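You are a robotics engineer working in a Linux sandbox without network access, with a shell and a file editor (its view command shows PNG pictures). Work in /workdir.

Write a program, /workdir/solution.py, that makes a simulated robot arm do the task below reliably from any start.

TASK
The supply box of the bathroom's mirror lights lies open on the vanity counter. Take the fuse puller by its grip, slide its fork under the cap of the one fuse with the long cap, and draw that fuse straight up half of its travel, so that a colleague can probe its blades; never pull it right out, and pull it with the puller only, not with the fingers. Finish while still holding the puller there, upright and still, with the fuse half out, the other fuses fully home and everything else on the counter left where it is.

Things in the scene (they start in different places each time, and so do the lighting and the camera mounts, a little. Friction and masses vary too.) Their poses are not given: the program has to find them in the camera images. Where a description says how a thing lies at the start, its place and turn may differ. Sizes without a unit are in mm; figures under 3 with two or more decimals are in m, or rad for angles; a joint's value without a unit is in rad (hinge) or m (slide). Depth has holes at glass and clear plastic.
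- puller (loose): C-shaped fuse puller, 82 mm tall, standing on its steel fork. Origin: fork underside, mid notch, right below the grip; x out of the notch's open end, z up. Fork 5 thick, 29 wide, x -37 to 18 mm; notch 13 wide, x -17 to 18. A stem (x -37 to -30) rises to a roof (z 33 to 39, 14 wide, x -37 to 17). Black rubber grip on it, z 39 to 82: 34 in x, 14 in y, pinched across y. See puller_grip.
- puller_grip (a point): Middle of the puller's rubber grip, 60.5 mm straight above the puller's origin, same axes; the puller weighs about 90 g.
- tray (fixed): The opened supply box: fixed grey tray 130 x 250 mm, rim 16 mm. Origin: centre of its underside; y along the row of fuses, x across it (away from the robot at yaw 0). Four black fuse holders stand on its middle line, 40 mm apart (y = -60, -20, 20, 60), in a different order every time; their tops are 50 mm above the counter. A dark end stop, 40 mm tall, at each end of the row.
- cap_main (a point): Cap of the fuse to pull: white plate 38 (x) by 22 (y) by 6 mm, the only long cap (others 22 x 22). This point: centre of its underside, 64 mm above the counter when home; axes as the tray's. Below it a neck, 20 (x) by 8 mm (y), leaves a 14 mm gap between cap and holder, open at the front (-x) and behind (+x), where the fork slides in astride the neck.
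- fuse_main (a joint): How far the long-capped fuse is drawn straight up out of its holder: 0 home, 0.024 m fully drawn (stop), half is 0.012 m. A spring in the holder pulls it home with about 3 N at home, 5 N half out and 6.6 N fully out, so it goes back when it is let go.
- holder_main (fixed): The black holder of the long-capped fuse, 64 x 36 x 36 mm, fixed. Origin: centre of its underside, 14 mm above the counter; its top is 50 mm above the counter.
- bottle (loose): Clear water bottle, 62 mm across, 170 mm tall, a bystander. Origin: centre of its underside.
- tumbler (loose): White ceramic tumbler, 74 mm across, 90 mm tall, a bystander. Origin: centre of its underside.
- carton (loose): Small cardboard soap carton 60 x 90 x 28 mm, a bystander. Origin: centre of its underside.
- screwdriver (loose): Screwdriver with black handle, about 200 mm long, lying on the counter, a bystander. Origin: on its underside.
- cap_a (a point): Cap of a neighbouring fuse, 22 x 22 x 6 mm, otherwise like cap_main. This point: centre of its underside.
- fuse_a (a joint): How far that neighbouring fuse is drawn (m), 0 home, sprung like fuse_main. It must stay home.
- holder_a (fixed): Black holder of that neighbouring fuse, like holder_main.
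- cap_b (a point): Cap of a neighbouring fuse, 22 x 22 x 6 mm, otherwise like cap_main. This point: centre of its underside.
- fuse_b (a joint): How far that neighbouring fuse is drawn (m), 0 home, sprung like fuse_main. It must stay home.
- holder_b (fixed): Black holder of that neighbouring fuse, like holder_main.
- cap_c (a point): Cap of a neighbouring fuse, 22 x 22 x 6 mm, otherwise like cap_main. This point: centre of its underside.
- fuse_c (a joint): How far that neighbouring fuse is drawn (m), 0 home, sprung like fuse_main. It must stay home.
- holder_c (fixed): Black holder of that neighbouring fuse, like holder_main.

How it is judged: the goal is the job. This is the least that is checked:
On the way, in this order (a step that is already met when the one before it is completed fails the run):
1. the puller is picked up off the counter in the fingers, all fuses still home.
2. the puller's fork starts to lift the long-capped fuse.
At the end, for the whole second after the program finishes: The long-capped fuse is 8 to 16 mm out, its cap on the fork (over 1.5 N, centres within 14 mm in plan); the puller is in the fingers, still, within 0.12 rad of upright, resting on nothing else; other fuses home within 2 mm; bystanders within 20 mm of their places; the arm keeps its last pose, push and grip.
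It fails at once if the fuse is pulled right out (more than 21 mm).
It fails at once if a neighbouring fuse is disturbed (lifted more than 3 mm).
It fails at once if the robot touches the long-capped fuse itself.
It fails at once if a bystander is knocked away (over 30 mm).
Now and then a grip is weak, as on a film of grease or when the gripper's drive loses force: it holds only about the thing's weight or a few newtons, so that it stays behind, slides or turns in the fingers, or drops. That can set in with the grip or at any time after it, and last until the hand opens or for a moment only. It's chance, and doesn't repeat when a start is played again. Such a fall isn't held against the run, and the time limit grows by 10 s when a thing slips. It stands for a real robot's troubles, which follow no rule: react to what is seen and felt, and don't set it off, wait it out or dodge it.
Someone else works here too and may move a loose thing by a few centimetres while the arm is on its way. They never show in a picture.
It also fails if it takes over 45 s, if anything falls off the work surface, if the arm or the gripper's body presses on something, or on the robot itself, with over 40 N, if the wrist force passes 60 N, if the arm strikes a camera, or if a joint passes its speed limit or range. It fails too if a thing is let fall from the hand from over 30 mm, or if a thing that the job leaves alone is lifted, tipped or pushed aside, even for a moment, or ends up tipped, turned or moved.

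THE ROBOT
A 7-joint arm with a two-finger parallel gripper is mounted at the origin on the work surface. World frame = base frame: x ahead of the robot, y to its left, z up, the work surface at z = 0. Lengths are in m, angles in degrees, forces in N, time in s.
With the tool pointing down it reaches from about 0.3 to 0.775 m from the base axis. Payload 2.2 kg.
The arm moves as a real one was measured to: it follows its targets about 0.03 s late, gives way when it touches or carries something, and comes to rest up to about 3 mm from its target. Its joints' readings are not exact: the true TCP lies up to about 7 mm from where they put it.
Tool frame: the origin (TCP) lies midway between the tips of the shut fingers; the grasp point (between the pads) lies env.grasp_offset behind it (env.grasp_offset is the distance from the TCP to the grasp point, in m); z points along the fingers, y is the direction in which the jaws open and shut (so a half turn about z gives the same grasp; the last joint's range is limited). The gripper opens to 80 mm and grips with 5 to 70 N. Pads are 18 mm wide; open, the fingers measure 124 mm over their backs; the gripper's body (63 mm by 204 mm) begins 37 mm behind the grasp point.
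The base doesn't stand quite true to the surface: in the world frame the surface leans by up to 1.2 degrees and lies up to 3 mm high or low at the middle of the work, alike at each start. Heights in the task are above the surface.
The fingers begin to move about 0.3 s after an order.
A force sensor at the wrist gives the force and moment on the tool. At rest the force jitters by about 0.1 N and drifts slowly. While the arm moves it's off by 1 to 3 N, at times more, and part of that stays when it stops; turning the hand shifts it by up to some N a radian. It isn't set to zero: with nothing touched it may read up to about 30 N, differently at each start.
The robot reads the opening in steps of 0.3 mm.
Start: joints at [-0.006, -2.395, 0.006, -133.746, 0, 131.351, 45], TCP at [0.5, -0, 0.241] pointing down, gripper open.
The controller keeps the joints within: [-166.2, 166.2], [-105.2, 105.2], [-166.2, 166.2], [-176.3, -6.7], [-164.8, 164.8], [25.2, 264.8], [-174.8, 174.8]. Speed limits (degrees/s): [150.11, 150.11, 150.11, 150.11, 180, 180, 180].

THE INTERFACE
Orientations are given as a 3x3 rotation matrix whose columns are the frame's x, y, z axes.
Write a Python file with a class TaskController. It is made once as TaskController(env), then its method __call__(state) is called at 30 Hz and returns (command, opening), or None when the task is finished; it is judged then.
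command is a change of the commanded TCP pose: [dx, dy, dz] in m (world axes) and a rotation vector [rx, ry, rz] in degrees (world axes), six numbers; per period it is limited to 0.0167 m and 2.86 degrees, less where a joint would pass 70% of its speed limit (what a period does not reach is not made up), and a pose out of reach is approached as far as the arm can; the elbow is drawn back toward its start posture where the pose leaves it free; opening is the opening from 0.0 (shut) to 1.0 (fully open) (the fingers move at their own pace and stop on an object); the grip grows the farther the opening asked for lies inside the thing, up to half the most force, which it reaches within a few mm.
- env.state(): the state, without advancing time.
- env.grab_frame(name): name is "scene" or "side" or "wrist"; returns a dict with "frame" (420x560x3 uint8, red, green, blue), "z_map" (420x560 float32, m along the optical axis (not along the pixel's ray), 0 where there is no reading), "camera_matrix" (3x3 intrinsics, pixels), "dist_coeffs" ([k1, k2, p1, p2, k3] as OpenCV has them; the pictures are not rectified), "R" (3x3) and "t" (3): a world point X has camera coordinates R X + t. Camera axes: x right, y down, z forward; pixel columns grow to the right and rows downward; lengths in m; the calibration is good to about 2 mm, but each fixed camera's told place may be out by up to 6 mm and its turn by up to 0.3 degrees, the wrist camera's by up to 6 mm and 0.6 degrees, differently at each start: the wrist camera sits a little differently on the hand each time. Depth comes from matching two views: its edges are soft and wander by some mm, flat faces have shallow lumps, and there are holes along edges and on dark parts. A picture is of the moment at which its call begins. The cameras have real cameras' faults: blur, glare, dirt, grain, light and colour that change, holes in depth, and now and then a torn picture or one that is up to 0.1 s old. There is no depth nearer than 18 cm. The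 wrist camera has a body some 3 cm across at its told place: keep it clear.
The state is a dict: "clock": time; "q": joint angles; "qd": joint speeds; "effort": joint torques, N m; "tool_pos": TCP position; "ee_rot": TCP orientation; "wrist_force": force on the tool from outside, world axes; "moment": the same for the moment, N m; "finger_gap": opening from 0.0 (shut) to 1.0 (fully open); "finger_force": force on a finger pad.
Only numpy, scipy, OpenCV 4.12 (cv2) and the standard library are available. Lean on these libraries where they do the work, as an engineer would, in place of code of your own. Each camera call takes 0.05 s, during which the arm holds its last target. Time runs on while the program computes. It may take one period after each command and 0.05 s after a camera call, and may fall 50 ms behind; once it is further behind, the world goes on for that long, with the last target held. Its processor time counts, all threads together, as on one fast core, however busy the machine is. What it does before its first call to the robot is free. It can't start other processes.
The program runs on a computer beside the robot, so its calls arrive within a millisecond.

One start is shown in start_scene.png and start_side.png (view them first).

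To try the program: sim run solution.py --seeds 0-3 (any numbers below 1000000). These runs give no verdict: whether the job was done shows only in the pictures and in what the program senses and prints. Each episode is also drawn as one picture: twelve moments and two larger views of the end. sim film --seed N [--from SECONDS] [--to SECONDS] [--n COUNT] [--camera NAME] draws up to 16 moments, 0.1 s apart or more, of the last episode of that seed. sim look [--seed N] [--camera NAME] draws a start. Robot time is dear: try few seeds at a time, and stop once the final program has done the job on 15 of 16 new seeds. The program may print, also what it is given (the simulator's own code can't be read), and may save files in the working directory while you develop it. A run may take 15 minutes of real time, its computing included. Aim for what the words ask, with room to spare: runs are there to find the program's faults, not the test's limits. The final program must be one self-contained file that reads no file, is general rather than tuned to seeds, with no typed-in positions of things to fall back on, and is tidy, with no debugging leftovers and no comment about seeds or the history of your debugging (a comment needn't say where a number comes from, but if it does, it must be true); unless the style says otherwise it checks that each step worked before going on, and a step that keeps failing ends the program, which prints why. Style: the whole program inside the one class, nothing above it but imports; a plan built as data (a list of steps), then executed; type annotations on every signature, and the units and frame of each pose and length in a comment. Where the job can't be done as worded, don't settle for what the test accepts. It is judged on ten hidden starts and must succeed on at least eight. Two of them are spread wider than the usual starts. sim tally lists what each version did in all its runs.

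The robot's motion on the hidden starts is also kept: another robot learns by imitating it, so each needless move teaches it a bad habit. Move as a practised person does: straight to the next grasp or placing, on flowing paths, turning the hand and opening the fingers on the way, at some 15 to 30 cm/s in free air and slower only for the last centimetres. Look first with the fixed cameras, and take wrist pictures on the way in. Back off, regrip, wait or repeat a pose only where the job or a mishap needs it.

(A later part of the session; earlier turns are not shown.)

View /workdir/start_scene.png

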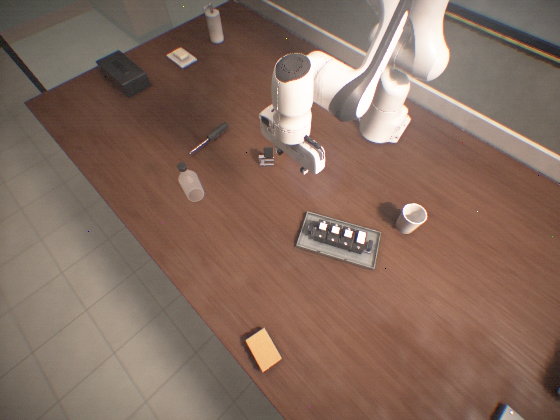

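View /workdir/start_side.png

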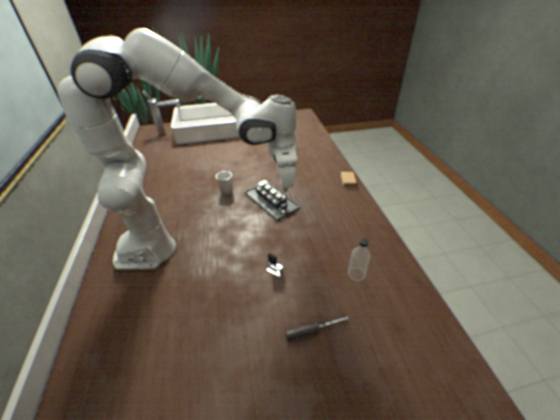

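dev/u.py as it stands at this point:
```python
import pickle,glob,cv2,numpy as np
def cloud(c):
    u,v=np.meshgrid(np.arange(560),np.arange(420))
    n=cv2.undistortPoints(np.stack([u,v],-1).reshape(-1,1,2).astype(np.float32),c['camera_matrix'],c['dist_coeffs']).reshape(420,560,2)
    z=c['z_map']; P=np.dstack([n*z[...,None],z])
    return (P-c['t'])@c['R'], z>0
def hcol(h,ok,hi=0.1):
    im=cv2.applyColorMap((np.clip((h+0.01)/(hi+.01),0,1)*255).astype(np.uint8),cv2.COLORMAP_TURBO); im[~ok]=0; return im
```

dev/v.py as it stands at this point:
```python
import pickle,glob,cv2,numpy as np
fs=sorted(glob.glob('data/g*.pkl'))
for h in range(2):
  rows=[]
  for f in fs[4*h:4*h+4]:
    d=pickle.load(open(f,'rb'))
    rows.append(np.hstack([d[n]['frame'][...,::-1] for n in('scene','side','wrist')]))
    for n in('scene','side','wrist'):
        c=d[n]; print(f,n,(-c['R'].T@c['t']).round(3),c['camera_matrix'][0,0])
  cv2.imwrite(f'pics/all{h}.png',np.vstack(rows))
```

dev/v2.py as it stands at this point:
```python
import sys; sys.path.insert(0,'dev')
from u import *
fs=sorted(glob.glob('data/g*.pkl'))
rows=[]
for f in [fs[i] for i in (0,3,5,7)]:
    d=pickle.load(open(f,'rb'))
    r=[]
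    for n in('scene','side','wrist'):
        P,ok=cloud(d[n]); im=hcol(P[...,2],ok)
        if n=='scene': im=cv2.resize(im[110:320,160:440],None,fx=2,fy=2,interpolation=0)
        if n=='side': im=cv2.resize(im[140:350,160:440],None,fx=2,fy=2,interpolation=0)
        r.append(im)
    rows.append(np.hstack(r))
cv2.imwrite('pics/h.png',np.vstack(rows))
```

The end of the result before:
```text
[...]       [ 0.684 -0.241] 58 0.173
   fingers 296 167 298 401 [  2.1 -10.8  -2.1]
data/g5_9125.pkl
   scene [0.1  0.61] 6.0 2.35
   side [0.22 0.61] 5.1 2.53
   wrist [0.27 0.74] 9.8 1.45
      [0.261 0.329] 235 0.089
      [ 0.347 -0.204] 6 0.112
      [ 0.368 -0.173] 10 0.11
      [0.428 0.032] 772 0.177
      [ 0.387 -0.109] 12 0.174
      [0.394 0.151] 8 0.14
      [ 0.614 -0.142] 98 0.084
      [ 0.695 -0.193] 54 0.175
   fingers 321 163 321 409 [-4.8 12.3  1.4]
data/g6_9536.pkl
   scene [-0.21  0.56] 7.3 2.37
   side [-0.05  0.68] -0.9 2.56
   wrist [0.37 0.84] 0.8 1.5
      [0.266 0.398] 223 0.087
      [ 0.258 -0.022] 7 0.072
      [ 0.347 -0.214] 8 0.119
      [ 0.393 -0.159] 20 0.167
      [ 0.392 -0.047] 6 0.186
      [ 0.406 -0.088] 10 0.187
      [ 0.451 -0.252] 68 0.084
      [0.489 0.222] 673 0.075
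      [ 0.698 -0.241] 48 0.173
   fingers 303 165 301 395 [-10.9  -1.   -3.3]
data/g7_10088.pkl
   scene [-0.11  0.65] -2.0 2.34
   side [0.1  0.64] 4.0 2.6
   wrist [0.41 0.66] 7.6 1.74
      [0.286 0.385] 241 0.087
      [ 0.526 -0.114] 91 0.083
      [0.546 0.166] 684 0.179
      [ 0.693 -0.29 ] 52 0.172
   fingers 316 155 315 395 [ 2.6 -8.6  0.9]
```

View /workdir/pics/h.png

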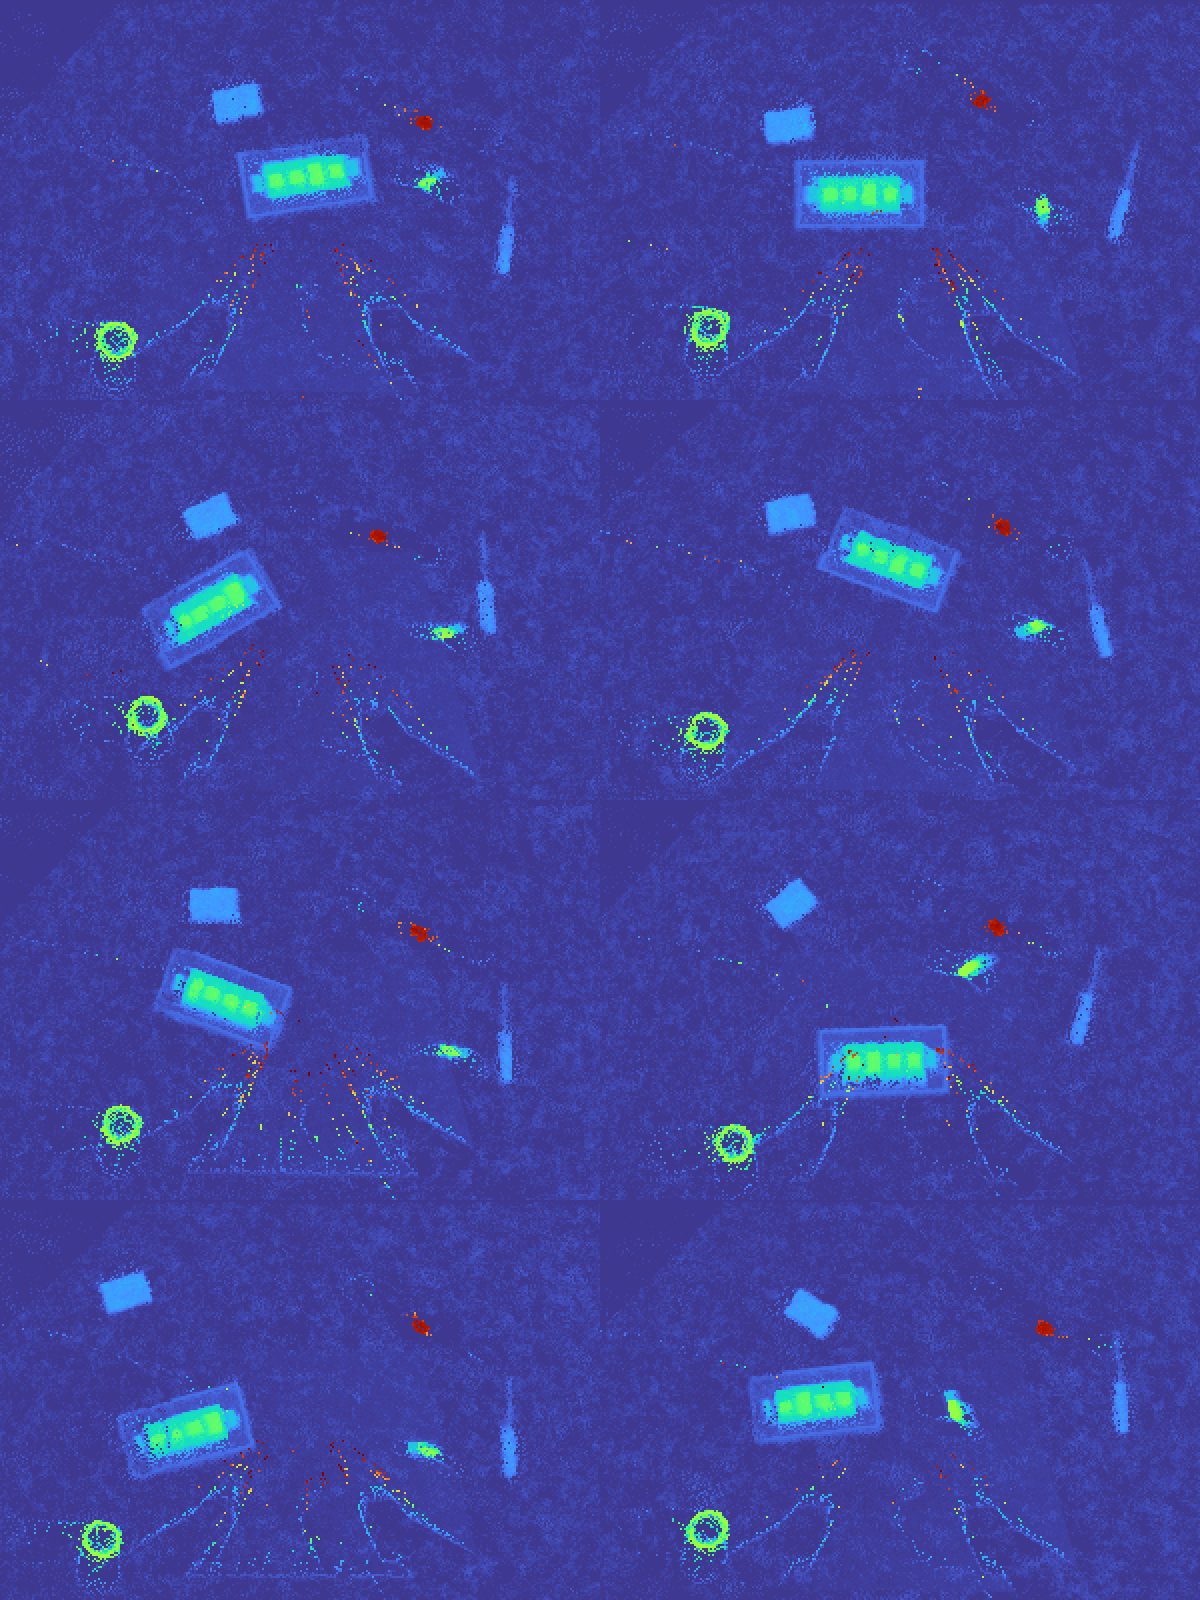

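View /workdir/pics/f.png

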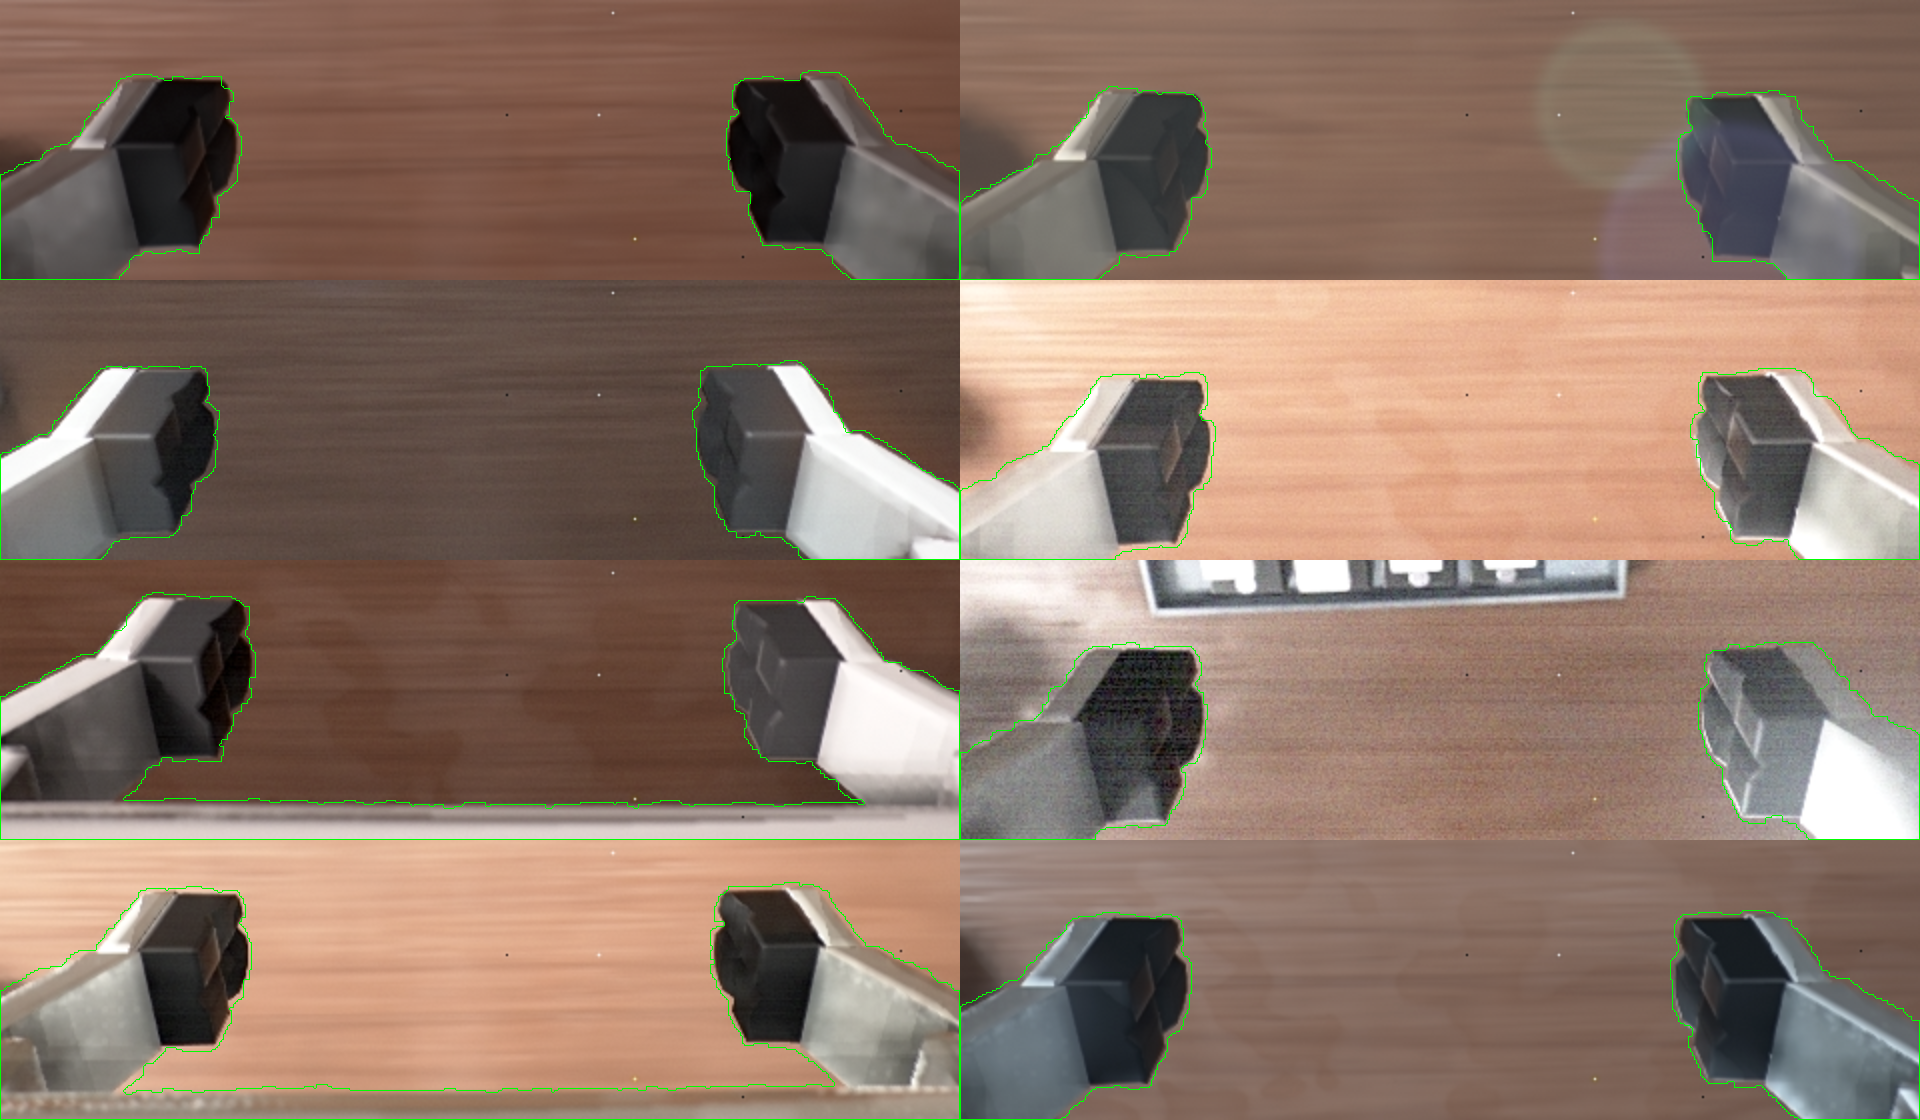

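```bash
cd /workdir; sed -i '/print/d;/if k==0/d;/for n in ("scene","side","wrist"): /d' dev/grab.py; cat dev/grab.py; sim run dev/grab.py --seeds 8-31 | grep -c ran; ls data | wc -l
cat > dev/v4.py <<'E'
import sys; sys.path.insert(0,'dev')
from u import *
fs=sorted(glob.glob('data/g*.pkl'))
F=[]
for f in fs:
    d=pickle.load(open(f,'rb')); c=d['wrist']; st=d['state']
    m=cv2.morphologyEx((c['z_map']==0).astype(np.uint8),cv2.MORPH_OPEN,np.ones((5,5)))
    m[:270]=0
    out=[]
    for half in (m[:,:280][:,::-1],m[:,280:]):
        top=np.argmax(half[:, :200].sum(1)>20)
        inner=np.argmax(half[top+8:top+68],1)
        i0=int(inner.mean())
        tops=np.argmax(half[:,i0+12:i0+50],0).mean()
        out+=[inner.mean(),tops]
    F.append([279-out[0],280+out[2],out[1],out[3]])
    cam=st['ee_rot'].T@(-c['R'].T@c['t']-st['tool_pos'])
F=np.array(F); print(np.c_[(F[:,0]+F[:,1])/2,F[:,1]-F[:,0],F[:,2:].mean(1),F[:,3]-F[:,2]].round(1)); print(F.mean(0),F.std(0),cam,c['R']@st['ee_rot'])
ims=[]
for f in fs[:]:
    d=pickle.load(open(f,'rb')); ims.append(d['scene']['frame'][100:330,150:450,::-1])
cv2.imwrite('pics/h.png',np.vstack([np.hstack(ims[i:i+6]) for i in range(0,30,6)]))
E
python3 dev/v4.py
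```

View /workdir/pics/h.png

```text
import numpy as np, pickle, time, os
class TaskController:
    def __init__(s, env):
        s.env=env
    def __call__(s, st):
        d={n:s.env.grab_frame(n) for n in ("scene","side","wrist")}
        d['state']=st
        k=len([f for f in os.listdir('/workdir/data') if f.startswith('g')])
        pickle.dump(d,open(f'/workdir/data/g{k}_{int(time.time()*1000)%100000}.pkl','wb'))
        return None
24
32
[[ 2.811e+02  2.506e+02  3.180e+02 -6.000e-01]
 [ 2.728e+02  2.472e+02  3.205e+02  2.400e+00]
 [ 2.867e+02  2.484e+02  3.175e+02  7.000e-01]
 [ 2.886e+02  2.501e+02  3.203e+02  1.000e+00]
 [ 2.841e+02  2.462e+02  3.238e+02 -1.300e+00]
 [ 2.625e+02  2.540e+02  3.178e+02  3.000e-01]
 [ 2.784e+02  2.550e+02  3.162e+02 -8.000e-01]
 [ 2.760e+02  2.505e+02  3.286e+02  1.400e+00]
 [ 2.757e+02  2.555e+02  3.116e+02  1.900e+00]
 [ 2.826e+02  2.511e+02  3.313e+02  2.500e+00]
 [ 2.707e+02  2.431e+02  3.191e+02  3.300e+00]
 [ 2.818e+02  2.416e+02  3.256e+02  1.500e+00]
 [ 2.796e+02  2.494e+02  3.117e+02  7.000e-01]
 [ 2.816e+02  2.412e+02  3.179e+02 -6.000e-01]
 [ 2.801e+02  2.518e+02  3.169e+02 -1.100e+00]
 [ 2.813e+02  2.549e+02  3.267e+02  3.200e+00]
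 [ 2.758e+02  2.452e+02  3.297e+02  1.000e+00]
 [ 2.688e+02  2.457e+02  3.227e+02 -1.200e+00]
 [ 2.659e+02  2.442e+02  2.983e+02 -1.900e+00]
 [ 2.903e+02  2.407e+02  3.102e+02  7.000e-01]
 [ 2.820e+02  2.491e+02  3.286e+02 -2.200e+00]
 [ 2.721e+02  2.411e+02  3.043e+02  1.100e+00]
 [ 2.672e+02  2.457e+02  3.225e+02 -1.600e+00]
 [ 2.807e+02  2.402e+02  3.205e+02 -2.000e+00]
 [ 2.926e+02  2.484e+02  3.071e+02  2.900e+00]
 [ 2.864e+02  2.470e+02  3.263e+02 -2.500e+00]
 [ 2.844e+02  2.428e+02  2.986e+02  2.100e+00]
 [ 2.858e+02  2.532e+02  3.223e+02 -9.000e-01]
 [ 2.798e+02  2.370e+02  3.031e+02 -1.700e+00]
 [ 2.749e+02  2.468e+02  3.166e+02 -1.400e+00]
 [ 2.844e+02  2.388e+02  3.238e+02  1.800e+00]
 [ 2.690e+02  2.370e+02  3.183e+02 -1.400e+00]]
[155.53333333 402.19479167 317.89309211 318.12911184] [7.62206    7.81140485 8.56910846 8.58687063] [ 0.0746184  0.0010828 -0.0929828] [[ 2.14529164e-04  9.99999830e-01  5.42973209e-04]
 [-9.39563774e-01  3.87463653e-04 -3.42373719e-01]
 [-3.42373871e-01 -4.36708810e-04  9.39563697e-01]]
```

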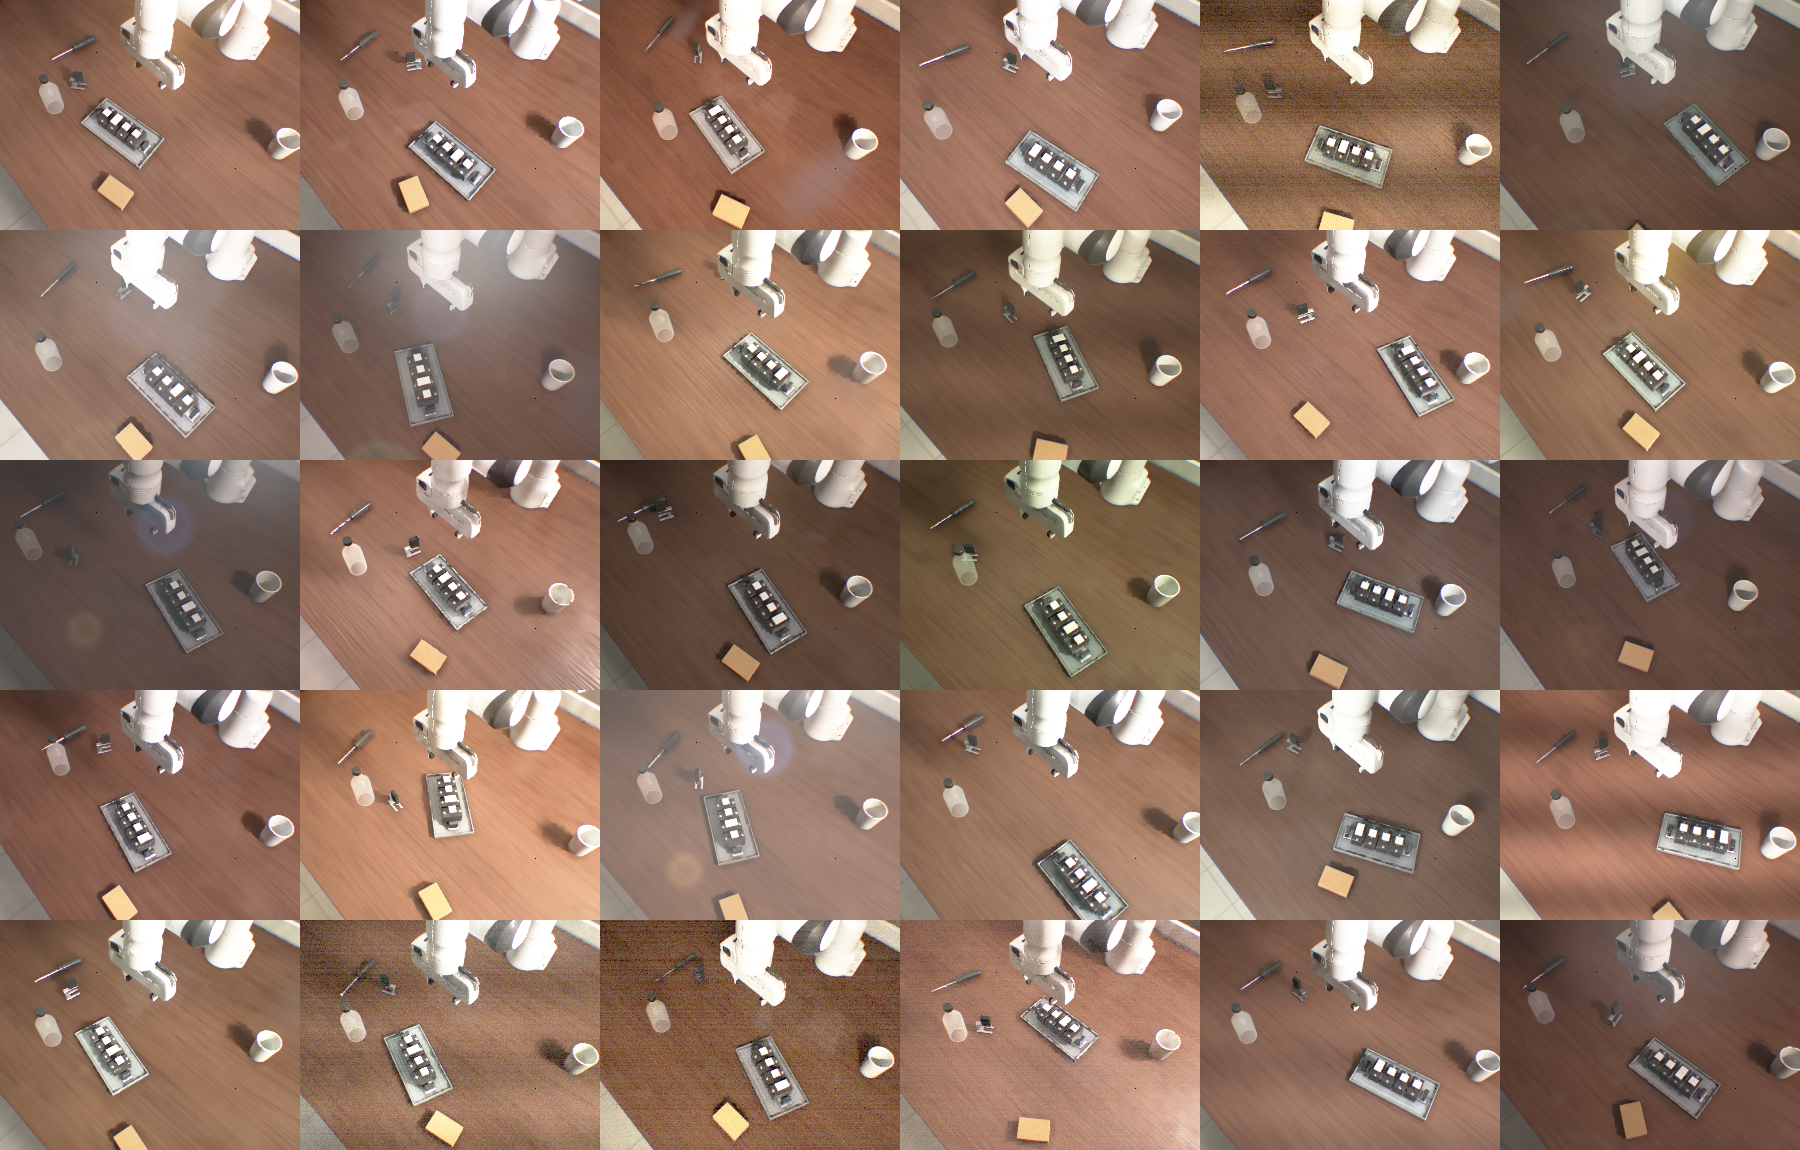

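```bash
cd /workdir; cat > dev/core.py <<'E'
from types import SimpleNamespace
from typing import Any, Callable, Generator, Iterator, Optional, Sequence
import cv2
import numpy as np
from scipy import ndimage
from scipy.interpolate import BSpline
from scipy.spatial.transform import Rotation


class TaskController:
    PULLER = 1e-3 * np.array([
        [[-37, -14.5, 0], [18, -6.5, 5]],
        [[-37, 6.5, 0], [18, 14.5, 5]],
        [[-37, -6.5, 0], [-17, 6.5, 5]],
        [[-37, -7, 5], [-30, 7, 33]],
        [[-37, -7, 33], [17, 7, 39]],
        [[-17, -7, 39], [17, 7, 82]]])
    SLOTS = np.array([-0.06, -0.02, 0.02, 0.06])
    DT=1/30
    def __init__(self, env):
        cv2.setNumThreads(1)
        self.env = env
        self.counter = np.eye(4)
        self.mount = np.zeros(3)
        self.rays = {}

    @staticmethod
    def _pose(pos, yaw=0.0):
        pose = np.eye(4)
        pose[:2, :2] = [[np.cos(yaw), -np.sin(yaw)], [np.sin(yaw), np.cos(yaw)]]
        pose[:3, 3] = pos
        return pose

    @staticmethod
    def _yaw(pose):
        return float(np.arctan2(pose[1, 0], pose[0, 0]))

    @staticmethod
    def _apply(pose, points):
        return points @ pose[:3, :3].T + pose[:3, 3]

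    def _tray_boxes(self, long_slot):
        boxes = []
        for slot, y in enumerate(self.SLOTS):
            half = 0.019 if slot == long_slot else 0.011
            boxes += [[[-half, y - 0.011, 0.064], [half, y + 0.011, 0.070]],
                      [[-0.032, y - 0.018, 0.014], [0.032, y + 0.018, 0.050]]]
        return np.array(boxes)

    @staticmethod
    def _cast(boxes, pose, origin, rays):
        start = ((origin - pose[:3, 3]) @ pose[:3, :3]).astype(np.float32)
        inverse = 1 / ((rays @ pose[:3, :3]).astype(np.float32).T + 1e-9)
        hits = (boxes.astype(np.float32) - start)[..., None] * inverse
        enter = np.minimum(hits[:, 0], hits[:, 1]).max(1)
        leave = np.maximum(hits[:, 0], hits[:, 1]).min(1)
        return np.where((enter < leave) & (enter > 0), enter, np.inf).min(0)

    def _view(self, name, shot):
        if name not in self.rays:
            x, y = cv2.initInverseRectificationMap(shot["camera_matrix"], shot["dist_coeffs"], None, np.eye(3), shot["z_map"].shape[::-1], cv2.CV_32FC1)
            self.rays[name] = np.dstack([x, y, np.ones_like(x)])
        camera = np.eye(4)
        camera[:3, :3] = shot["R"].T
        camera[:3, 3] = shot["R"].T @ ((self.mount if name == "wrist" else 0) - shot["t"])
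        return SimpleNamespace(name=name, image=shot["frame"], depth=shot["z_map"], rays=self.rays[name],
                               matrix=shot["camera_matrix"], lens=shot["dist_coeffs"], pose=np.linalg.inv(self.counter) @ camera)

    def _project(self, view, points):
        local = self._apply(np.linalg.inv(view.pose), points)
        x, y = (local[:, :2] / np.maximum(local[:, 2:], 0.01)).clip(-1.2, 1.2).T
        k1, k2, p1, p2, k3 = view.lens
        r2 = x * x + y * y
        radial = 1 + r2 * (k1 + r2 * (k2 + r2 * k3))
        bent = np.c_[x * radial + 2 * p1 * x * y + p2 * (r2 + 2 * x * x), y * radial + 2 * p2 * x * y + p1 * (r2 + 2 * y * y)]
        return bent * view.matrix.diagonal()[:2] + view.matrix[:2, 2]

    def _cloud(self, view, step, depth=None):
        depth = (view.depth if depth is None else depth)[::step, ::step]
        seen = depth > 0
        return self._apply(view.pose, view.rays[::step, ::step][seen] * depth[seen][:, None])

    def _surface(self, view):
        points = self._cloud(view, 5)
        points = points[(abs(points[:, 0] - 0.52) < 0.28) & (abs(points[:, 1]) < 0.55) & (abs(points[:, 2]) < 0.04)]
        basis = np.c_[points[:, :2], np.ones(len(points))]
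        plane = np.array([0, 0, np.percentile(points[:, 2], 35)])
        for band in (0.010, 0.006, 0.004) + ((0.002, 0.0015) if view.name == "wrist" else ()):
            near = abs(points[:, 2] - basis @ plane) < band
            plane = np.linalg.lstsq(basis[near], points[near, 2], rcond=None)[0]
        return plane

    def _calibrate_mount(self, view):
        holes = cv2.morphologyEx((view.depth == 0).astype(np.uint8), cv2.MORPH_OPEN, np.ones((5, 5)))[270:]
        marks = []
        for half in (holes[:, 279::-1], holes[:, 280:]):
            top = np.argmax(half[:, :200].sum(1) > 20)
            inner = np.argmax(half[top + 8:top + 68], 1).mean()
            marks.append([inner, 270 + np.argmax(half[:, int(inner) + 12:int(inner) + 50], 0).mean()])
        (left, left_top), (right, right_top) = marks
        def place(middle, gap, top):
            depth = 0.111 * 246.7 / gap
            return depth * np.linalg.solve(view.matrix, [middle, top, 1])
        return place(279.0, 246.7, 318.0) - place(279.5 + (right - left) / 2, left + right + 1, (left_top + right_top) / 2)

    def _match(self, view, boxes, centre, yaws, reach, size, cell):
        eye = view.pose[:3, 3]
        n, m = int(size / cell), int(reach / cell)
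        steps = np.arange(-n - m, n + m + 1) * cell
        level = centre[2] + 0.04
        grid = np.stack(np.meshgrid(centre[0] + steps, centre[1] + steps, [level], indexing="ij"), -1)[:, :, 0]
        pixels = self._project(view, grid.reshape(-1, 3)).reshape(*grid.shape[:2], 2).astype(np.float32)
        depth = cv2.remap(view.depth, pixels, None, cv2.INTER_NEAREST, borderValue=-1)
        rays = grid - eye
        rays /= (rays @ view.pose[:3, 2])[..., None]
        height = eye[2] + depth * rays[..., 2] - centre[2]
        weight = ((depth > 0) & (height < 0.1)).astype(np.float32)
        height = (height * weight).astype(np.float32)
        inner = rays[m:-m, m:-m]
        out = []
        for yaw in yaws:
            hit = self._cast(boxes, self._pose(centre, yaw), eye, inner.reshape(-1, 3)).reshape(inner.shape[:2])
            model = np.maximum(eye[2] + hit * inner[..., 2] - centre[2], 0).astype(np.float32)
            model = cv2.GaussianBlur(model, None, 0.003 / cell)
            gain = 2 * cv2.matchTemplate(height, model, cv2.TM_CCORR) - cv2.matchTemplate(weight, model ** 2, cv2.TM_CCORR)
            _, best, _, (j, i) = cv2.minMaxLoc(gain)
            out.append([best / max((model ** 2).sum(), 1e-9), best * cell ** 2, centre[0] + (i - m) * cell, centre[1] + (j - m) * cell])
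        return np.array(out)

    def _lumps(self, views):
        cell, low = 0.005, np.array([0.15, -0.65])
        top = np.zeros((160, 260), np.float32)
        for view in views:
            points = self._cloud(view, 1)
            height = points[:, 2] - points[:, :2] @ view.plane[:2] - view.plane[2]
            index = np.floor((points[:, :2] - low) / cell).astype(int)
            keep = (height > 0.035) & (height < 0.2) & (index >= 0).all(1) & (index < top.shape).all(1)
            np.maximum.at(top, tuple(index[keep].T), height[keep])
        labels, count = ndimage.label(ndimage.binary_closing(ndimage.binary_opening(top > 0, np.ones((2, 2))), np.ones((3, 3))), np.ones((3, 3)))
        lumps = []
        for label in range(1, count + 1):
            cells = np.argwhere(labels == label)
            heights = top[tuple(cells.T)]
            tall = np.percentile(heights, 90)
            spots = low + (cells + 0.5) * cell
            upper = spots[heights > 0.7 * tall]
            centre, sides, angle = cv2.minAreaRect(spots.astype(np.float32))
            lumps.append(SimpleNamespace(xy=upper.mean(0), top=tall, area=len(cells) * cell ** 2, length=max(sides), width=min(sides), middle=np.array(centre),
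                 across=np.radians(angle + (90 if sides[0] > sides[1] else 0))))
        return lumps
E
cat > dev/t1.py <<'E'
import sys,time; sys.path.insert(0,'dev')
from u import *
from core import TaskController as TC
np.set_printoptions(suppress=True,precision=3,linewidth=200)
fs=sorted(glob.glob('data/g*.pkl'))
for f in fs:
    d=pickle.load(open(f,'rb')); s=TC(None); t0=time.process_time()
    V=[s._view(n,d[n]) for n in('scene','side')]
    for v in V: v.plane=s._surface(v)
    t1=time.process_time()
    L=s._lumps(V); t2=time.process_time()
    print(f,'%.0f %.0f ms'%((t1-t0)*1e3,(t2-t1)*1e3), s._calibrate_mount(s._view('wrist',d['wrist']))*1e3)
    for l in L:
        o=''
        if l.length<.08 and .05<l.top<.1:
            t0=time.process_time()
            Y=np.radians(np.arange(0,360,15))
            R=[s._match(v,s.PULLER,np.r_[l.xy,v.plane@np.r_[l.xy,1]],Y,.015,.06,.003) for v in V]
            o=' | '.join('%d %s'%(15*r[:,1].argmax(),r[r[:,1].argmax()][[0,2,3]]) for r in R)+' both %d'%(15*(R[0][:,1]+R[1][:,1]).argmax())+' %.0fms'%((time.process_time()-t0)*1e3)
        print('    ',l.xy,'top %.3f area %.0f L %.3f W %.3f'%(l.top,l.area*1e4,l.length,l.width),o)
E
python3 dev/t1.py
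```

```text
data/g0_2016.pkl 257 1816 ms [-0.691  0.518  1.72 ]
     [0.267 0.367] top 0.085 area 38 L 0.080 W 0.075 
     [ 0.598 -0.017] top 0.069 area 122 L 0.203 W 0.071 
     [ 0.585 -0.254] top 0.080 area 12 L 0.045 W 0.030 120 [ 0.811  0.585 -0.254] | 135 [ 0.658  0.585 -0.257] both 120 317ms
     [ 0.705 -0.249] top 0.172 area 9 L 0.030 W 0.025 
data/g10_5046.pkl 262 1179 ms [ 1.997 -0.749  0.217]
     [0.268 0.329] top 0.083 area 40 L 0.080 W 0.080 
     [ 0.418 -0.242] top 0.079 area 12 L 0.047 W 0.028 330 [ 0.729  0.424 -0.239] | 330 [ 0.723  0.415 -0.248] both 330 389ms
     [0.583 0.126] top 0.070 area 120 L 0.215 W 0.075 
     [ 0.697 -0.227] top 0.174 area 10 L 0.030 W 0.030 
data/g11_5197.pkl 104 1080 ms [-2.458  0.372  0.745]
     [0.265 0.345] top 0.057 area 1 L 0.005 W 0.005 285 [1.133 0.28  0.36 ] | 195 [0.259 0.28  0.36 ] both 120 391ms
     [0.318 0.366] top 0.084 area 36 L 0.080 W 0.075 135 [0.94  0.303 0.381] | 345 [1.483 0.33  0.381] both 30 286ms
     [ 0.429 -0.264] top 0.082 area 8 L 0.053 W 0.018 45 [ 0.99   0.429 -0.264] | 45 [ 0.414  0.429 -0.264] both 45 284ms
     [0.571 0.032] top 0.069 area 110 L 0.174 W 0.072 
     [ 0.702 -0.103] top 0.171 area 8 L 0.030 W 0.020 
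data/g12_11686.pkl 120 2717 ms [-3.047 -0.278  1.494]
     [0.244 0.311] top 0.084 area 42 L 0.080 W 0.080 240 [1.136 0.229 0.296] | 210 [1.515 0.232 0.326] both 210 412ms
     [ 0.425 -0.189] top 0.081 area 11 L 0.050 W 0.025 105 [ 0.897  0.425 -0.189] | 105 [ 0.745  0.425 -0.192] both 105 384ms
     [0.608 0.172] top 0.069 area 120 L 0.199 W 0.071 
     [ 0.759 -0.167] top 0.169 area 7 L 0.030 W 0.020 
data/g13_11826.pkl 164 542 ms [-1.629 -1.957 -0.233]
     [0.304 0.396] top 0.084 area 39 L 0.087 W 0.073 
     [0.586 0.139] top 0.071 area 125 L 0.203 W 0.076 
     [ 0.62  -0.209] top 0.083 area 10 L 0.035 W 0.028 315 [ 0.848  0.62  -0.209] | 300 [ 0.57   0.62  -0.218] both 315 423ms
     [ 0.723 -0.19 ] top 0.170 area 11 L 0.035 W 0.030 
data/g14_11852.pkl 147 333 ms [5.132 1.013 3.183]
     [0.314 0.374] top 0.086 area 36 L 0.084 W 0.074 
     [ 0.402 -0.152] top 0.077 area 8 L 0.051 W 0.019 330 [ 0.367  0.396 -0.155] | 330 [ 0.721  0.405 -0.155] both 330 380ms
     [0.425 0.222] top 0.069 area 116 L 0.183 W 0.074 
     [0.442 0.32 ] top 0.041 area 2 L 0.010 W 0.005 
     [ 0.689 -0.099] top 0.171 area 8 L 0.025 W 0.025 
data/g15_12193.pkl 106 654 ms [0.165 1.616 3.613]
     [0.317 0.404] top 0.084 area 42 L 0.081 W 0.076 
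     [ 0.378 -0.193] top 0.082 area 6 L 0.035 W 0.015 180 [ 0.138  0.384 -0.19 ] | 180 [ 0.884  0.375 -0.19 ] both 180 378ms
     [0.573 0.195] top 0.070 area 118 L 0.206 W 0.070 
     [ 0.758 -0.142] top 0.172 area 8 L 0.030 W 0.025 
data/g16_17686.pkl 108 610 ms [ 0.931 -2.872  1.691]
     [0.347 0.357] top 0.084 area 37 L 0.080 W 0.070 
     [ 0.503 -0.203] top 0.080 area 13 L 0.045 W 0.030 165 [ 0.903  0.503 -0.2  ] | 165 [ 0.556  0.503 -0.209] both 165 396ms
     [0.642 0.079] top 0.070 area 118 L 0.206 W 0.070 
     [ 0.726 -0.193] top 0.173 area 8 L 0.030 W 0.025 
data/g17_17772.pkl 108 566 ms [0.999 3.126 3.83 ]
     [0.3   0.323] top 0.085 area 43 L 0.080 W 0.080 60 [1.008 0.285 0.338] | 210 [1.568 0.288 0.338] both 210 393ms
     [ 0.319 -0.307] top 0.082 area 8 L 0.053 W 0.018 225 [ 0.     0.334 -0.292] | 225 [ 0.742  0.319 -0.304] both 225 299ms
     [0.517 0.101] top 0.068 area 119 L 0.205 W 0.070 
     [ 0.667 -0.231] top 0.172 area 9 L 0.030 W 0.030 
data/g18_17987.pkl 100 1505 ms [-1.163 -3.631  1.96 ]
     [0.316 0.365] top 0.084 area 39 L 0.085 W 0.075 
     [0.49 0.11] top 0.069 area 120 L 0.199 W 0.074 
     [ 0.482 -0.148] top 0.083 area 8 L 0.040 W 0.020 75 [ 0.719  0.485 -0.145] | 75 [ 0.727  0.479 -0.151] both 75 389ms
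     [ 0.698 -0.238] top 0.173 area 8 L 0.030 W 0.030 
data/g19_18776.pkl 106 904 ms [ 2.716 -0.857 -1.644]
     [0.304 0.37 ] top 0.083 area 36 L 0.075 W 0.070 225 [1.047 0.289 0.355] | 210 [1.548 0.295 0.385] both 210 395ms
     [0.422 0.25 ] top 0.068 area 120 L 0.206 W 0.073 
     [ 0.514 -0.162] top 0.081 area 12 L 0.045 W 0.029 330 [ 0.855  0.511 -0.159] | 345 [ 0.896  0.517 -0.162] both 345 331ms
     [ 0.678 -0.197] top 0.171 area 9 L 0.035 W 0.025 
data/g1_2031.pkl 121 297 ms [-0.882 -3.197 -2.335]
     [0.293 0.381] top 0.083 area 41 L 0.080 W 0.075 
     [ 0.535 -0.285] top 0.080 area 12 L 0.050 W 0.025 15 [ 0.827  0.532 -0.282] | 0 [ 0.71   0.541 -0.288] both 0 379ms
     [0.564 0.08 ] top 0.069 area 118 L 0.201 W 0.076 
     [ 0.749 -0.164] top 0.172 area 8 L 0.030 W 0.025 
data/g20_23767.pkl 101 798 ms [-0.198  2.375  1.202]
     [0.31  0.351] top 0.084 area 38 L 0.080 W 0.080 240 [1.005 0.295 0.336] | 330 [1.548 0.31  0.366] both 210 388ms
     [0.525 0.203] top 0.069 area 119 L 0.207 W 0.073 
     [ 0.646 -0.178] top 0.083 area 7 L 0.042 W 0.018 45 [ 0.749  0.646 -0.181] | 45 [ 0.638  0.643 -0.178] both 45 285ms
     [ 0.716 -0.31 ] top 0.174 area 9 L 0.030 W 0.025 
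data/g21_23807.pkl 113 448 ms [-0.821 -0.726 -2.555]
     [0.337 0.348] top 0.083 area 40 L 0.080 W 0.075 60 [0.929 0.322 0.363] | 330 [1.592 0.352 0.363] both 210 396ms
     [ 0.515 -0.12 ] top 0.080 area 10 L 0.040 W 0.025 150 [ 0.634  0.515 -0.117] | 165 [ 0.888  0.518 -0.12 ] both 165 350ms
     [0.546 0.075] top 0.070 area 120 L 0.204 W 0.068 
     [ 0.704 -0.207] top 0.171 area 7 L 0.030 W 0.020 
data/g22_23930.pkl 106 206 ms [-0.383  1.001  2.227]
     [0.329 0.313] top 0.083 area 40 L 0.075 W 0.070 120 [0.831 0.314 0.328] | 345 [1.593 0.338 0.328] both 210 396ms
     [0.552 0.156] top 0.069 area 118 L 0.196 W 0.072 
     [ 0.556 -0.36 ] top 0.082 area 10 L 0.035 W 0.025 330 [ 0.876  0.556 -0.36 ] | 330 [ 0.802  0.559 -0.363] both 330 284ms
     [ 0.686 -0.297] top 0.172 area 10 L 0.035 W 0.025 
data/g23_25342.pkl 120 265 ms [-0.758 -1.65   3.571]
     [0.312 0.351] top 0.085 area 35 L 0.080 W 0.075 240 [1.097 0.297 0.339] | 210 [1.541 0.297 0.366] both 210 387ms
     [0.595 0.201] top 0.069 area 120 L 0.204 W 0.069 
     [ 0.607 -0.199] top 0.081 area 11 L 0.035 W 0.035 135 [ 0.731  0.61  -0.196] | 135 [ 0.782  0.607 -0.202] both 135 286ms
     [ 0.668 -0.148] top 0.171 area 9 L 0.035 W 0.025 
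data/g24_29864.pkl 97 291 ms [ 1.054 -4.007 -0.694]
     [0.328 0.288] top 0.084 area 35 L 0.080 W 0.070 240 [0.873 0.313 0.273] | 345 [1.527 0.343 0.303] both 330 344ms
     [0.466 0.139] top 0.069 area 124 L 0.205 W 0.076 
     [ 0.418 -0.11 ] top 0.081 area 8 L 0.047 W 0.019 105 [ 0.722  0.418 -0.11 ] | 105 [ 0.513  0.418 -0.113] both 105 284ms
     [ 0.714 -0.152] top 0.175 area 8 L 0.030 W 0.025 
data/g25_30209.pkl 98 2031 ms [ 3.285 -1.664 -0.467]
     [0.322 0.282] top 0.083 area 34 L 0.085 W 0.075 
     [ 0.459 -0.028] top 0.070 area 118 L 0.200 W 0.076 
     [ 0.487 -0.247] top 0.082 area 9 L 0.040 W 0.020 90 [ 0.728  0.484 -0.244] | 105 [ 0.812  0.487 -0.244] both 105 336ms
     [ 0.692 -0.164] top 0.171 area 7 L 0.025 W 0.020 
data/g26_30222.pkl 96 973 ms [ 4.285  6.064 -1.159]
     [0.274 0.36 ] top 0.083 area 39 L 0.081 W 0.078 
     [ 0.45  -0.275] top 0.081 area 10 L 0.049 W 0.025 150 [ 0.692  0.45  -0.272] | 165 [ 0.663  0.45  -0.278] both 150 338ms
     [0.597 0.06 ] top 0.069 area 120 L 0.200 W 0.071 
     [ 0.635 -0.307] top 0.171 area 9 L 0.030 W 0.025 
data/g27_31709.pkl 98 945 ms [-3.691  1.758 -2.791]
     [0.278 0.406] top 0.084 area 38 L 0.080 W 0.075 105 [1.015 0.263 0.421] | 345 [1.76  0.287 0.421] both 330 340ms
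     [0.466 0.003] top 0.069 area 117 L 0.209 W 0.071 
     [ 0.602 -0.112] top 0.082 area 8 L 0.035 W 0.020 75 [ 0.865  0.608 -0.109] | 90 [ 0.661  0.599 -0.112] both 75 284ms
     [ 0.662 -0.213] top 0.173 area 10 L 0.030 W 0.030 
data/g28_36074.pkl 97 893 ms [-0.956 -3.08   1.069]
     [0.262 0.353] top 0.084 area 40 L 0.081 W 0.078 
     [0.588 0.038] top 0.069 area 120 L 0.204 W 0.073 
     [ 0.544 -0.156] top 0.082 area 7 L 0.030 W 0.025 45 [ 0.878  0.547 -0.156] | 45 [ 0.668  0.541 -0.15 ] both 45 368ms
     [ 0.687 -0.239] top 0.171 area 8 L 0.030 W 0.025 
data/g29_36243.pkl 98 1636 ms [ 2.288  3.767 -2.594]
     [0.229 0.399] top 0.085 area 36 L 0.079 W 0.076 240 [1.096 0.214 0.384] | 210 [1.598 0.22  0.414] both 225 382ms
     [ 0.51  -0.326] top 0.081 area 11 L 0.048 W 0.025 105 [ 0.734  0.51  -0.323] | 120 [ 0.809  0.51  -0.329] both 120 282ms
     [0.595 0.284] top 0.071 area 121 L 0.208 W 0.071 
     [ 0.703 -0.166] top 0.172 area 10 L 0.035 W 0.028 
data/g2_2069.pkl 104 582 ms [ 3.806 -1.583 -0.452]
     [0.317 0.308] top 0.084 area 36 L 0.078 W 0.076 60 [1.095 0.302 0.32 ] | 345 [1.326 0.329 0.323] both 30 393ms
     [ 0.484 -0.288] top 0.084 area 10 L 0.051 W 0.022 105 [ 0.702  0.487 -0.285] | 105 [ 0.873  0.481 -0.288] both 105 284ms
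     [0.537 0.176] top 0.070 area 123 L 0.198 W 0.076 
     [ 0.678 -0.156] top 0.172 area 6 L 0.025 W 0.020 
data/g30_36338.pkl 97 617 ms [-0.539 -1.711 -2.996]
     [0.324 0.387] top 0.083 area 40 L 0.081 W 0.078 
     [0.463 0.214] top 0.069 area 122 L 0.198 W 0.079 
     [ 0.44 -0.26] top 0.080 area 10 L 0.040 W 0.025 150 [ 0.721  0.443 -0.254] | 165 [ 0.752  0.437 -0.263] both 165 389ms
     [ 0.714 -0.14 ] top 0.171 area 10 L 0.035 W 0.030 
data/g31_37697.pkl 107 448 ms [-4.37   3.732  0.76 ]
     [0.287 0.336] top 0.084 area 37 L 0.075 W 0.075 60 [1.043 0.272 0.351] | 345 [1.545 0.293 0.351] both 330 372ms
     [ 0.539 -0.288] top 0.080 area 12 L 0.057 W 0.027 165 [ 0.783  0.542 -0.288] | 165 [ 0.891  0.536 -0.288] both 165 298ms
     [ 0.625 -0.009] top 0.068 area 124 L 0.204 W 0.074 
     [ 0.717 -0.193] top 0.172 area 9 L 0.030 W 0.030 
data/g3_2357.pkl 111 293 ms [-2.377 -2.624  0.157]
     [0.286 0.388] top 0.084 area 34 L 0.076 W 0.071 225 [1.117 0.271 0.373] | 210 [1.489 0.274 0.403] both 225 398ms
     [ 0.496 -0.271] top 0.080 area 12 L 0.045 W 0.025 285 [ 0.793  0.499 -0.271] | 285 [ 0.751  0.496 -0.274] both 285 319ms
     [0.63  0.018] top 0.069 area 120 L 0.207 W 0.069 
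     [ 0.696 -0.207] top 0.173 area 8 L 0.025 W 0.025 
data/g4_8688.pkl 99 410 ms [-1.75   5.844 -1.791]
     [0.299 0.36 ] top 0.084 area 37 L 0.081 W 0.077 
     [ 0.448 -0.299] top 0.081 area 12 L 0.055 W 0.020 75 [ 0.817  0.451 -0.299] | 90 [ 0.686  0.442 -0.299] both 75 398ms
     [0.552 0.151] top 0.069 area 122 L 0.208 W 0.070 
     [ 0.685 -0.237] top 0.172 area 9 L 0.043 W 0.022 
data/g5_9125.pkl 103 583 ms [-2.177 -0.496  2.864]
     [0.261 0.331] top 0.084 area 34 L 0.075 W 0.075 240 [1.109 0.246 0.316] | 210 [1.529 0.252 0.346] both 210 400ms
     [0.431 0.032] top 0.068 area 120 L 0.200 W 0.071 
     [ 0.612 -0.135] top 0.080 area 12 L 0.056 W 0.027 135 [ 0.481  0.612 -0.135] | 135 [ 0.809  0.609 -0.135] both 135 333ms
     [ 0.693 -0.194] top 0.172 area 8 L 0.030 W 0.025 
data/g6_9536.pkl 109 250 ms [-0.233  3.651 -4.543]
     [0.269 0.396] top 0.084 area 35 L 0.075 W 0.075 225 [1.158 0.254 0.381] | 330 [1.523 0.278 0.411] both 225 392ms
     [ 0.447 -0.26 ] top 0.082 area 8 L 0.040 W 0.020 255 [ 0.666  0.447 -0.254] | 270 [ 0.705  0.447 -0.263] both 270 281ms
     [0.487 0.226] top 0.070 area 122 L 0.199 W 0.074 
     [ 0.696 -0.242] top 0.172 area 8 L 0.030 W 0.025 
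data/g7_10088.pkl 99 224 ms [1.315 0.457 0.052]
     [0.29  0.383] top 0.084 area 36 L 0.085 W 0.078 
     [0.545 0.167] top 0.070 area 114 L 0.197 W 0.070 
     [ 0.527 -0.113] top 0.081 area 8 L 0.040 W 0.020 195 [ 0.645  0.521 -0.113] | 195 [ 0.601  0.527 -0.11 ] both 195 383ms
     [ 0.694 -0.288] top 0.171 area 8 L 0.025 W 0.025 
data/g8_4962.pkl 105 510 ms [-1.744 -3.011 -3.696]
     [0.231 0.389] top 0.084 area 35 L 0.078 W 0.073 225 [1.056 0.216 0.374] | 210 [1.631 0.222 0.404] both 225 377ms
     [0.499 0.156] top 0.068 area 118 L 0.201 W 0.073 
     [ 0.62  -0.177] top 0.082 area 8 L 0.049 W 0.018 300 [ 0.77   0.623 -0.18 ] | 300 [ 0.831  0.623 -0.174] both 300 284ms
     [ 0.675 -0.245] top 0.172 area 7 L 0.025 W 0.025 
data/g9_4983.pkl 98 208 ms [ 3.38  -1.452 -4.559]
     [0.273 0.374] top 0.084 area 42 L 0.085 W 0.074 
     [ 0.447 -0.191] top 0.085 area 8 L 0.049 W 0.016 45 [ 0.798  0.453 -0.185] | 60 [ 0.906  0.45  -0.185] both 45 383ms
     [0.529 0.112] top 0.068 area 119 L 0.204 W 0.071 
     [ 0.713 -0.096] top 0.171 area 8 L 0.030 W 0.025
```

```bash
cd /workdir; OMP_NUM_THREADS=1 OPENBLAS_NUM_THREADS=1 python3 dev/t1.py | head -12; cat > dev/tm.py <<'E'
import sys,time,os; sys.path.insert(0,'/workdir/dev')
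import numpy as np
from core import TaskController as TC
class TaskController(TC):
    def __call__(s, st):
        print({k:v for k,v in os.environ.items() if 'THREAD' in k or 'MALLOC' in k})
        def T(l,t=[time.process_time()]):
            n=time.process_time(); print(l,round((n-t[0])*1e3),s.env.state()['clock']); t[0]=time.process_time()
        T('0')
        d={n:s.env.grab_frame(n) for n in ("scene","side","wrist")}; T('grab')
        V=[s._view(n,d[n]) for n in('scene','side')]; T('view')
        for v in V: v.plane=s._surface(v)
        T('surf'); L=s._lumps(V); T('lumps')
        l=L[1]; Y=np.radians(np.arange(0,360,15))
        for k in range(3):
          R=[s._match(v,s.PULLER,np.r_[l.xy,v.plane@np.r_[l.xy,1]],Y,.015,.06,.003) for v in V]; T('match')
E
sim run dev/tm.py --seeds 0
```

```text
data/g0_2016.pkl 146 404 ms [-0.691  0.518  1.72 ]
     [0.267 0.367] top 0.085 area 38 L 0.080 W 0.075 
     [ 0.598 -0.017] top 0.069 area 122 L 0.203 W 0.071 
     [ 0.585 -0.254] top 0.080 area 12 L 0.045 W 0.030 120 [ 0.811  0.585 -0.254] | 135 [ 0.658  0.585 -0.257] both 120 335ms
     [ 0.705 -0.249] top 0.172 area 9 L 0.030 W 0.025 
data/g10_5046.pkl 105 57 ms [ 1.997 -0.749  0.217]
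     [0.268 0.329] top 0.083 area 40 L 0.080 W 0.080 
     [ 0.418 -0.242] top 0.079 area 12 L 0.047 W 0.028 330 [ 0.729  0.424 -0.239] | 330 [ 0.723  0.415 -0.248] both 330 286ms
     [0.583 0.126] top 0.070 area 120 L 0.215 W 0.075 
     [ 0.697 -0.227] top 0.174 area 10 L 0.030 W 0.030 
data/g11_5197.pkl 107 63 ms [-2.458  0.372  0.745]
     [0.265 0.345] top 0.057 area 1 L 0.005 W 0.005 285 [1.133 0.28  0.36 ] | 195 [0.259 0.28  0.36 ] both 120 298ms
seed 0: ran (1.97 s, 0.53 s of it while the program computed)
  peaks (forces smoothed over 0.04 s; joint_speed as a share of its limit): {'wrist_N': 0.02, 'joint_speed': 0.0}
  printed:
    {'MALLOC_ARENA_MAX': '2', 'OPENBLAS_NUM_THREADS': '1', 'OPENCV_FOR_THREADS_NUM': '1', 'OMP_NUM_THREADS': '1'}
    0 0 0.0
    grab 50 0.15
    view 166 0.2333
    surf 4 0.2333
    lumps 379 0.35
    match 296 0.475
    match 317 0.5667
    match 369 0.675
1 run
Exception ignored on flushing sys.stdout:
BrokenPipeError: [Errno 32] Broken pipe
```

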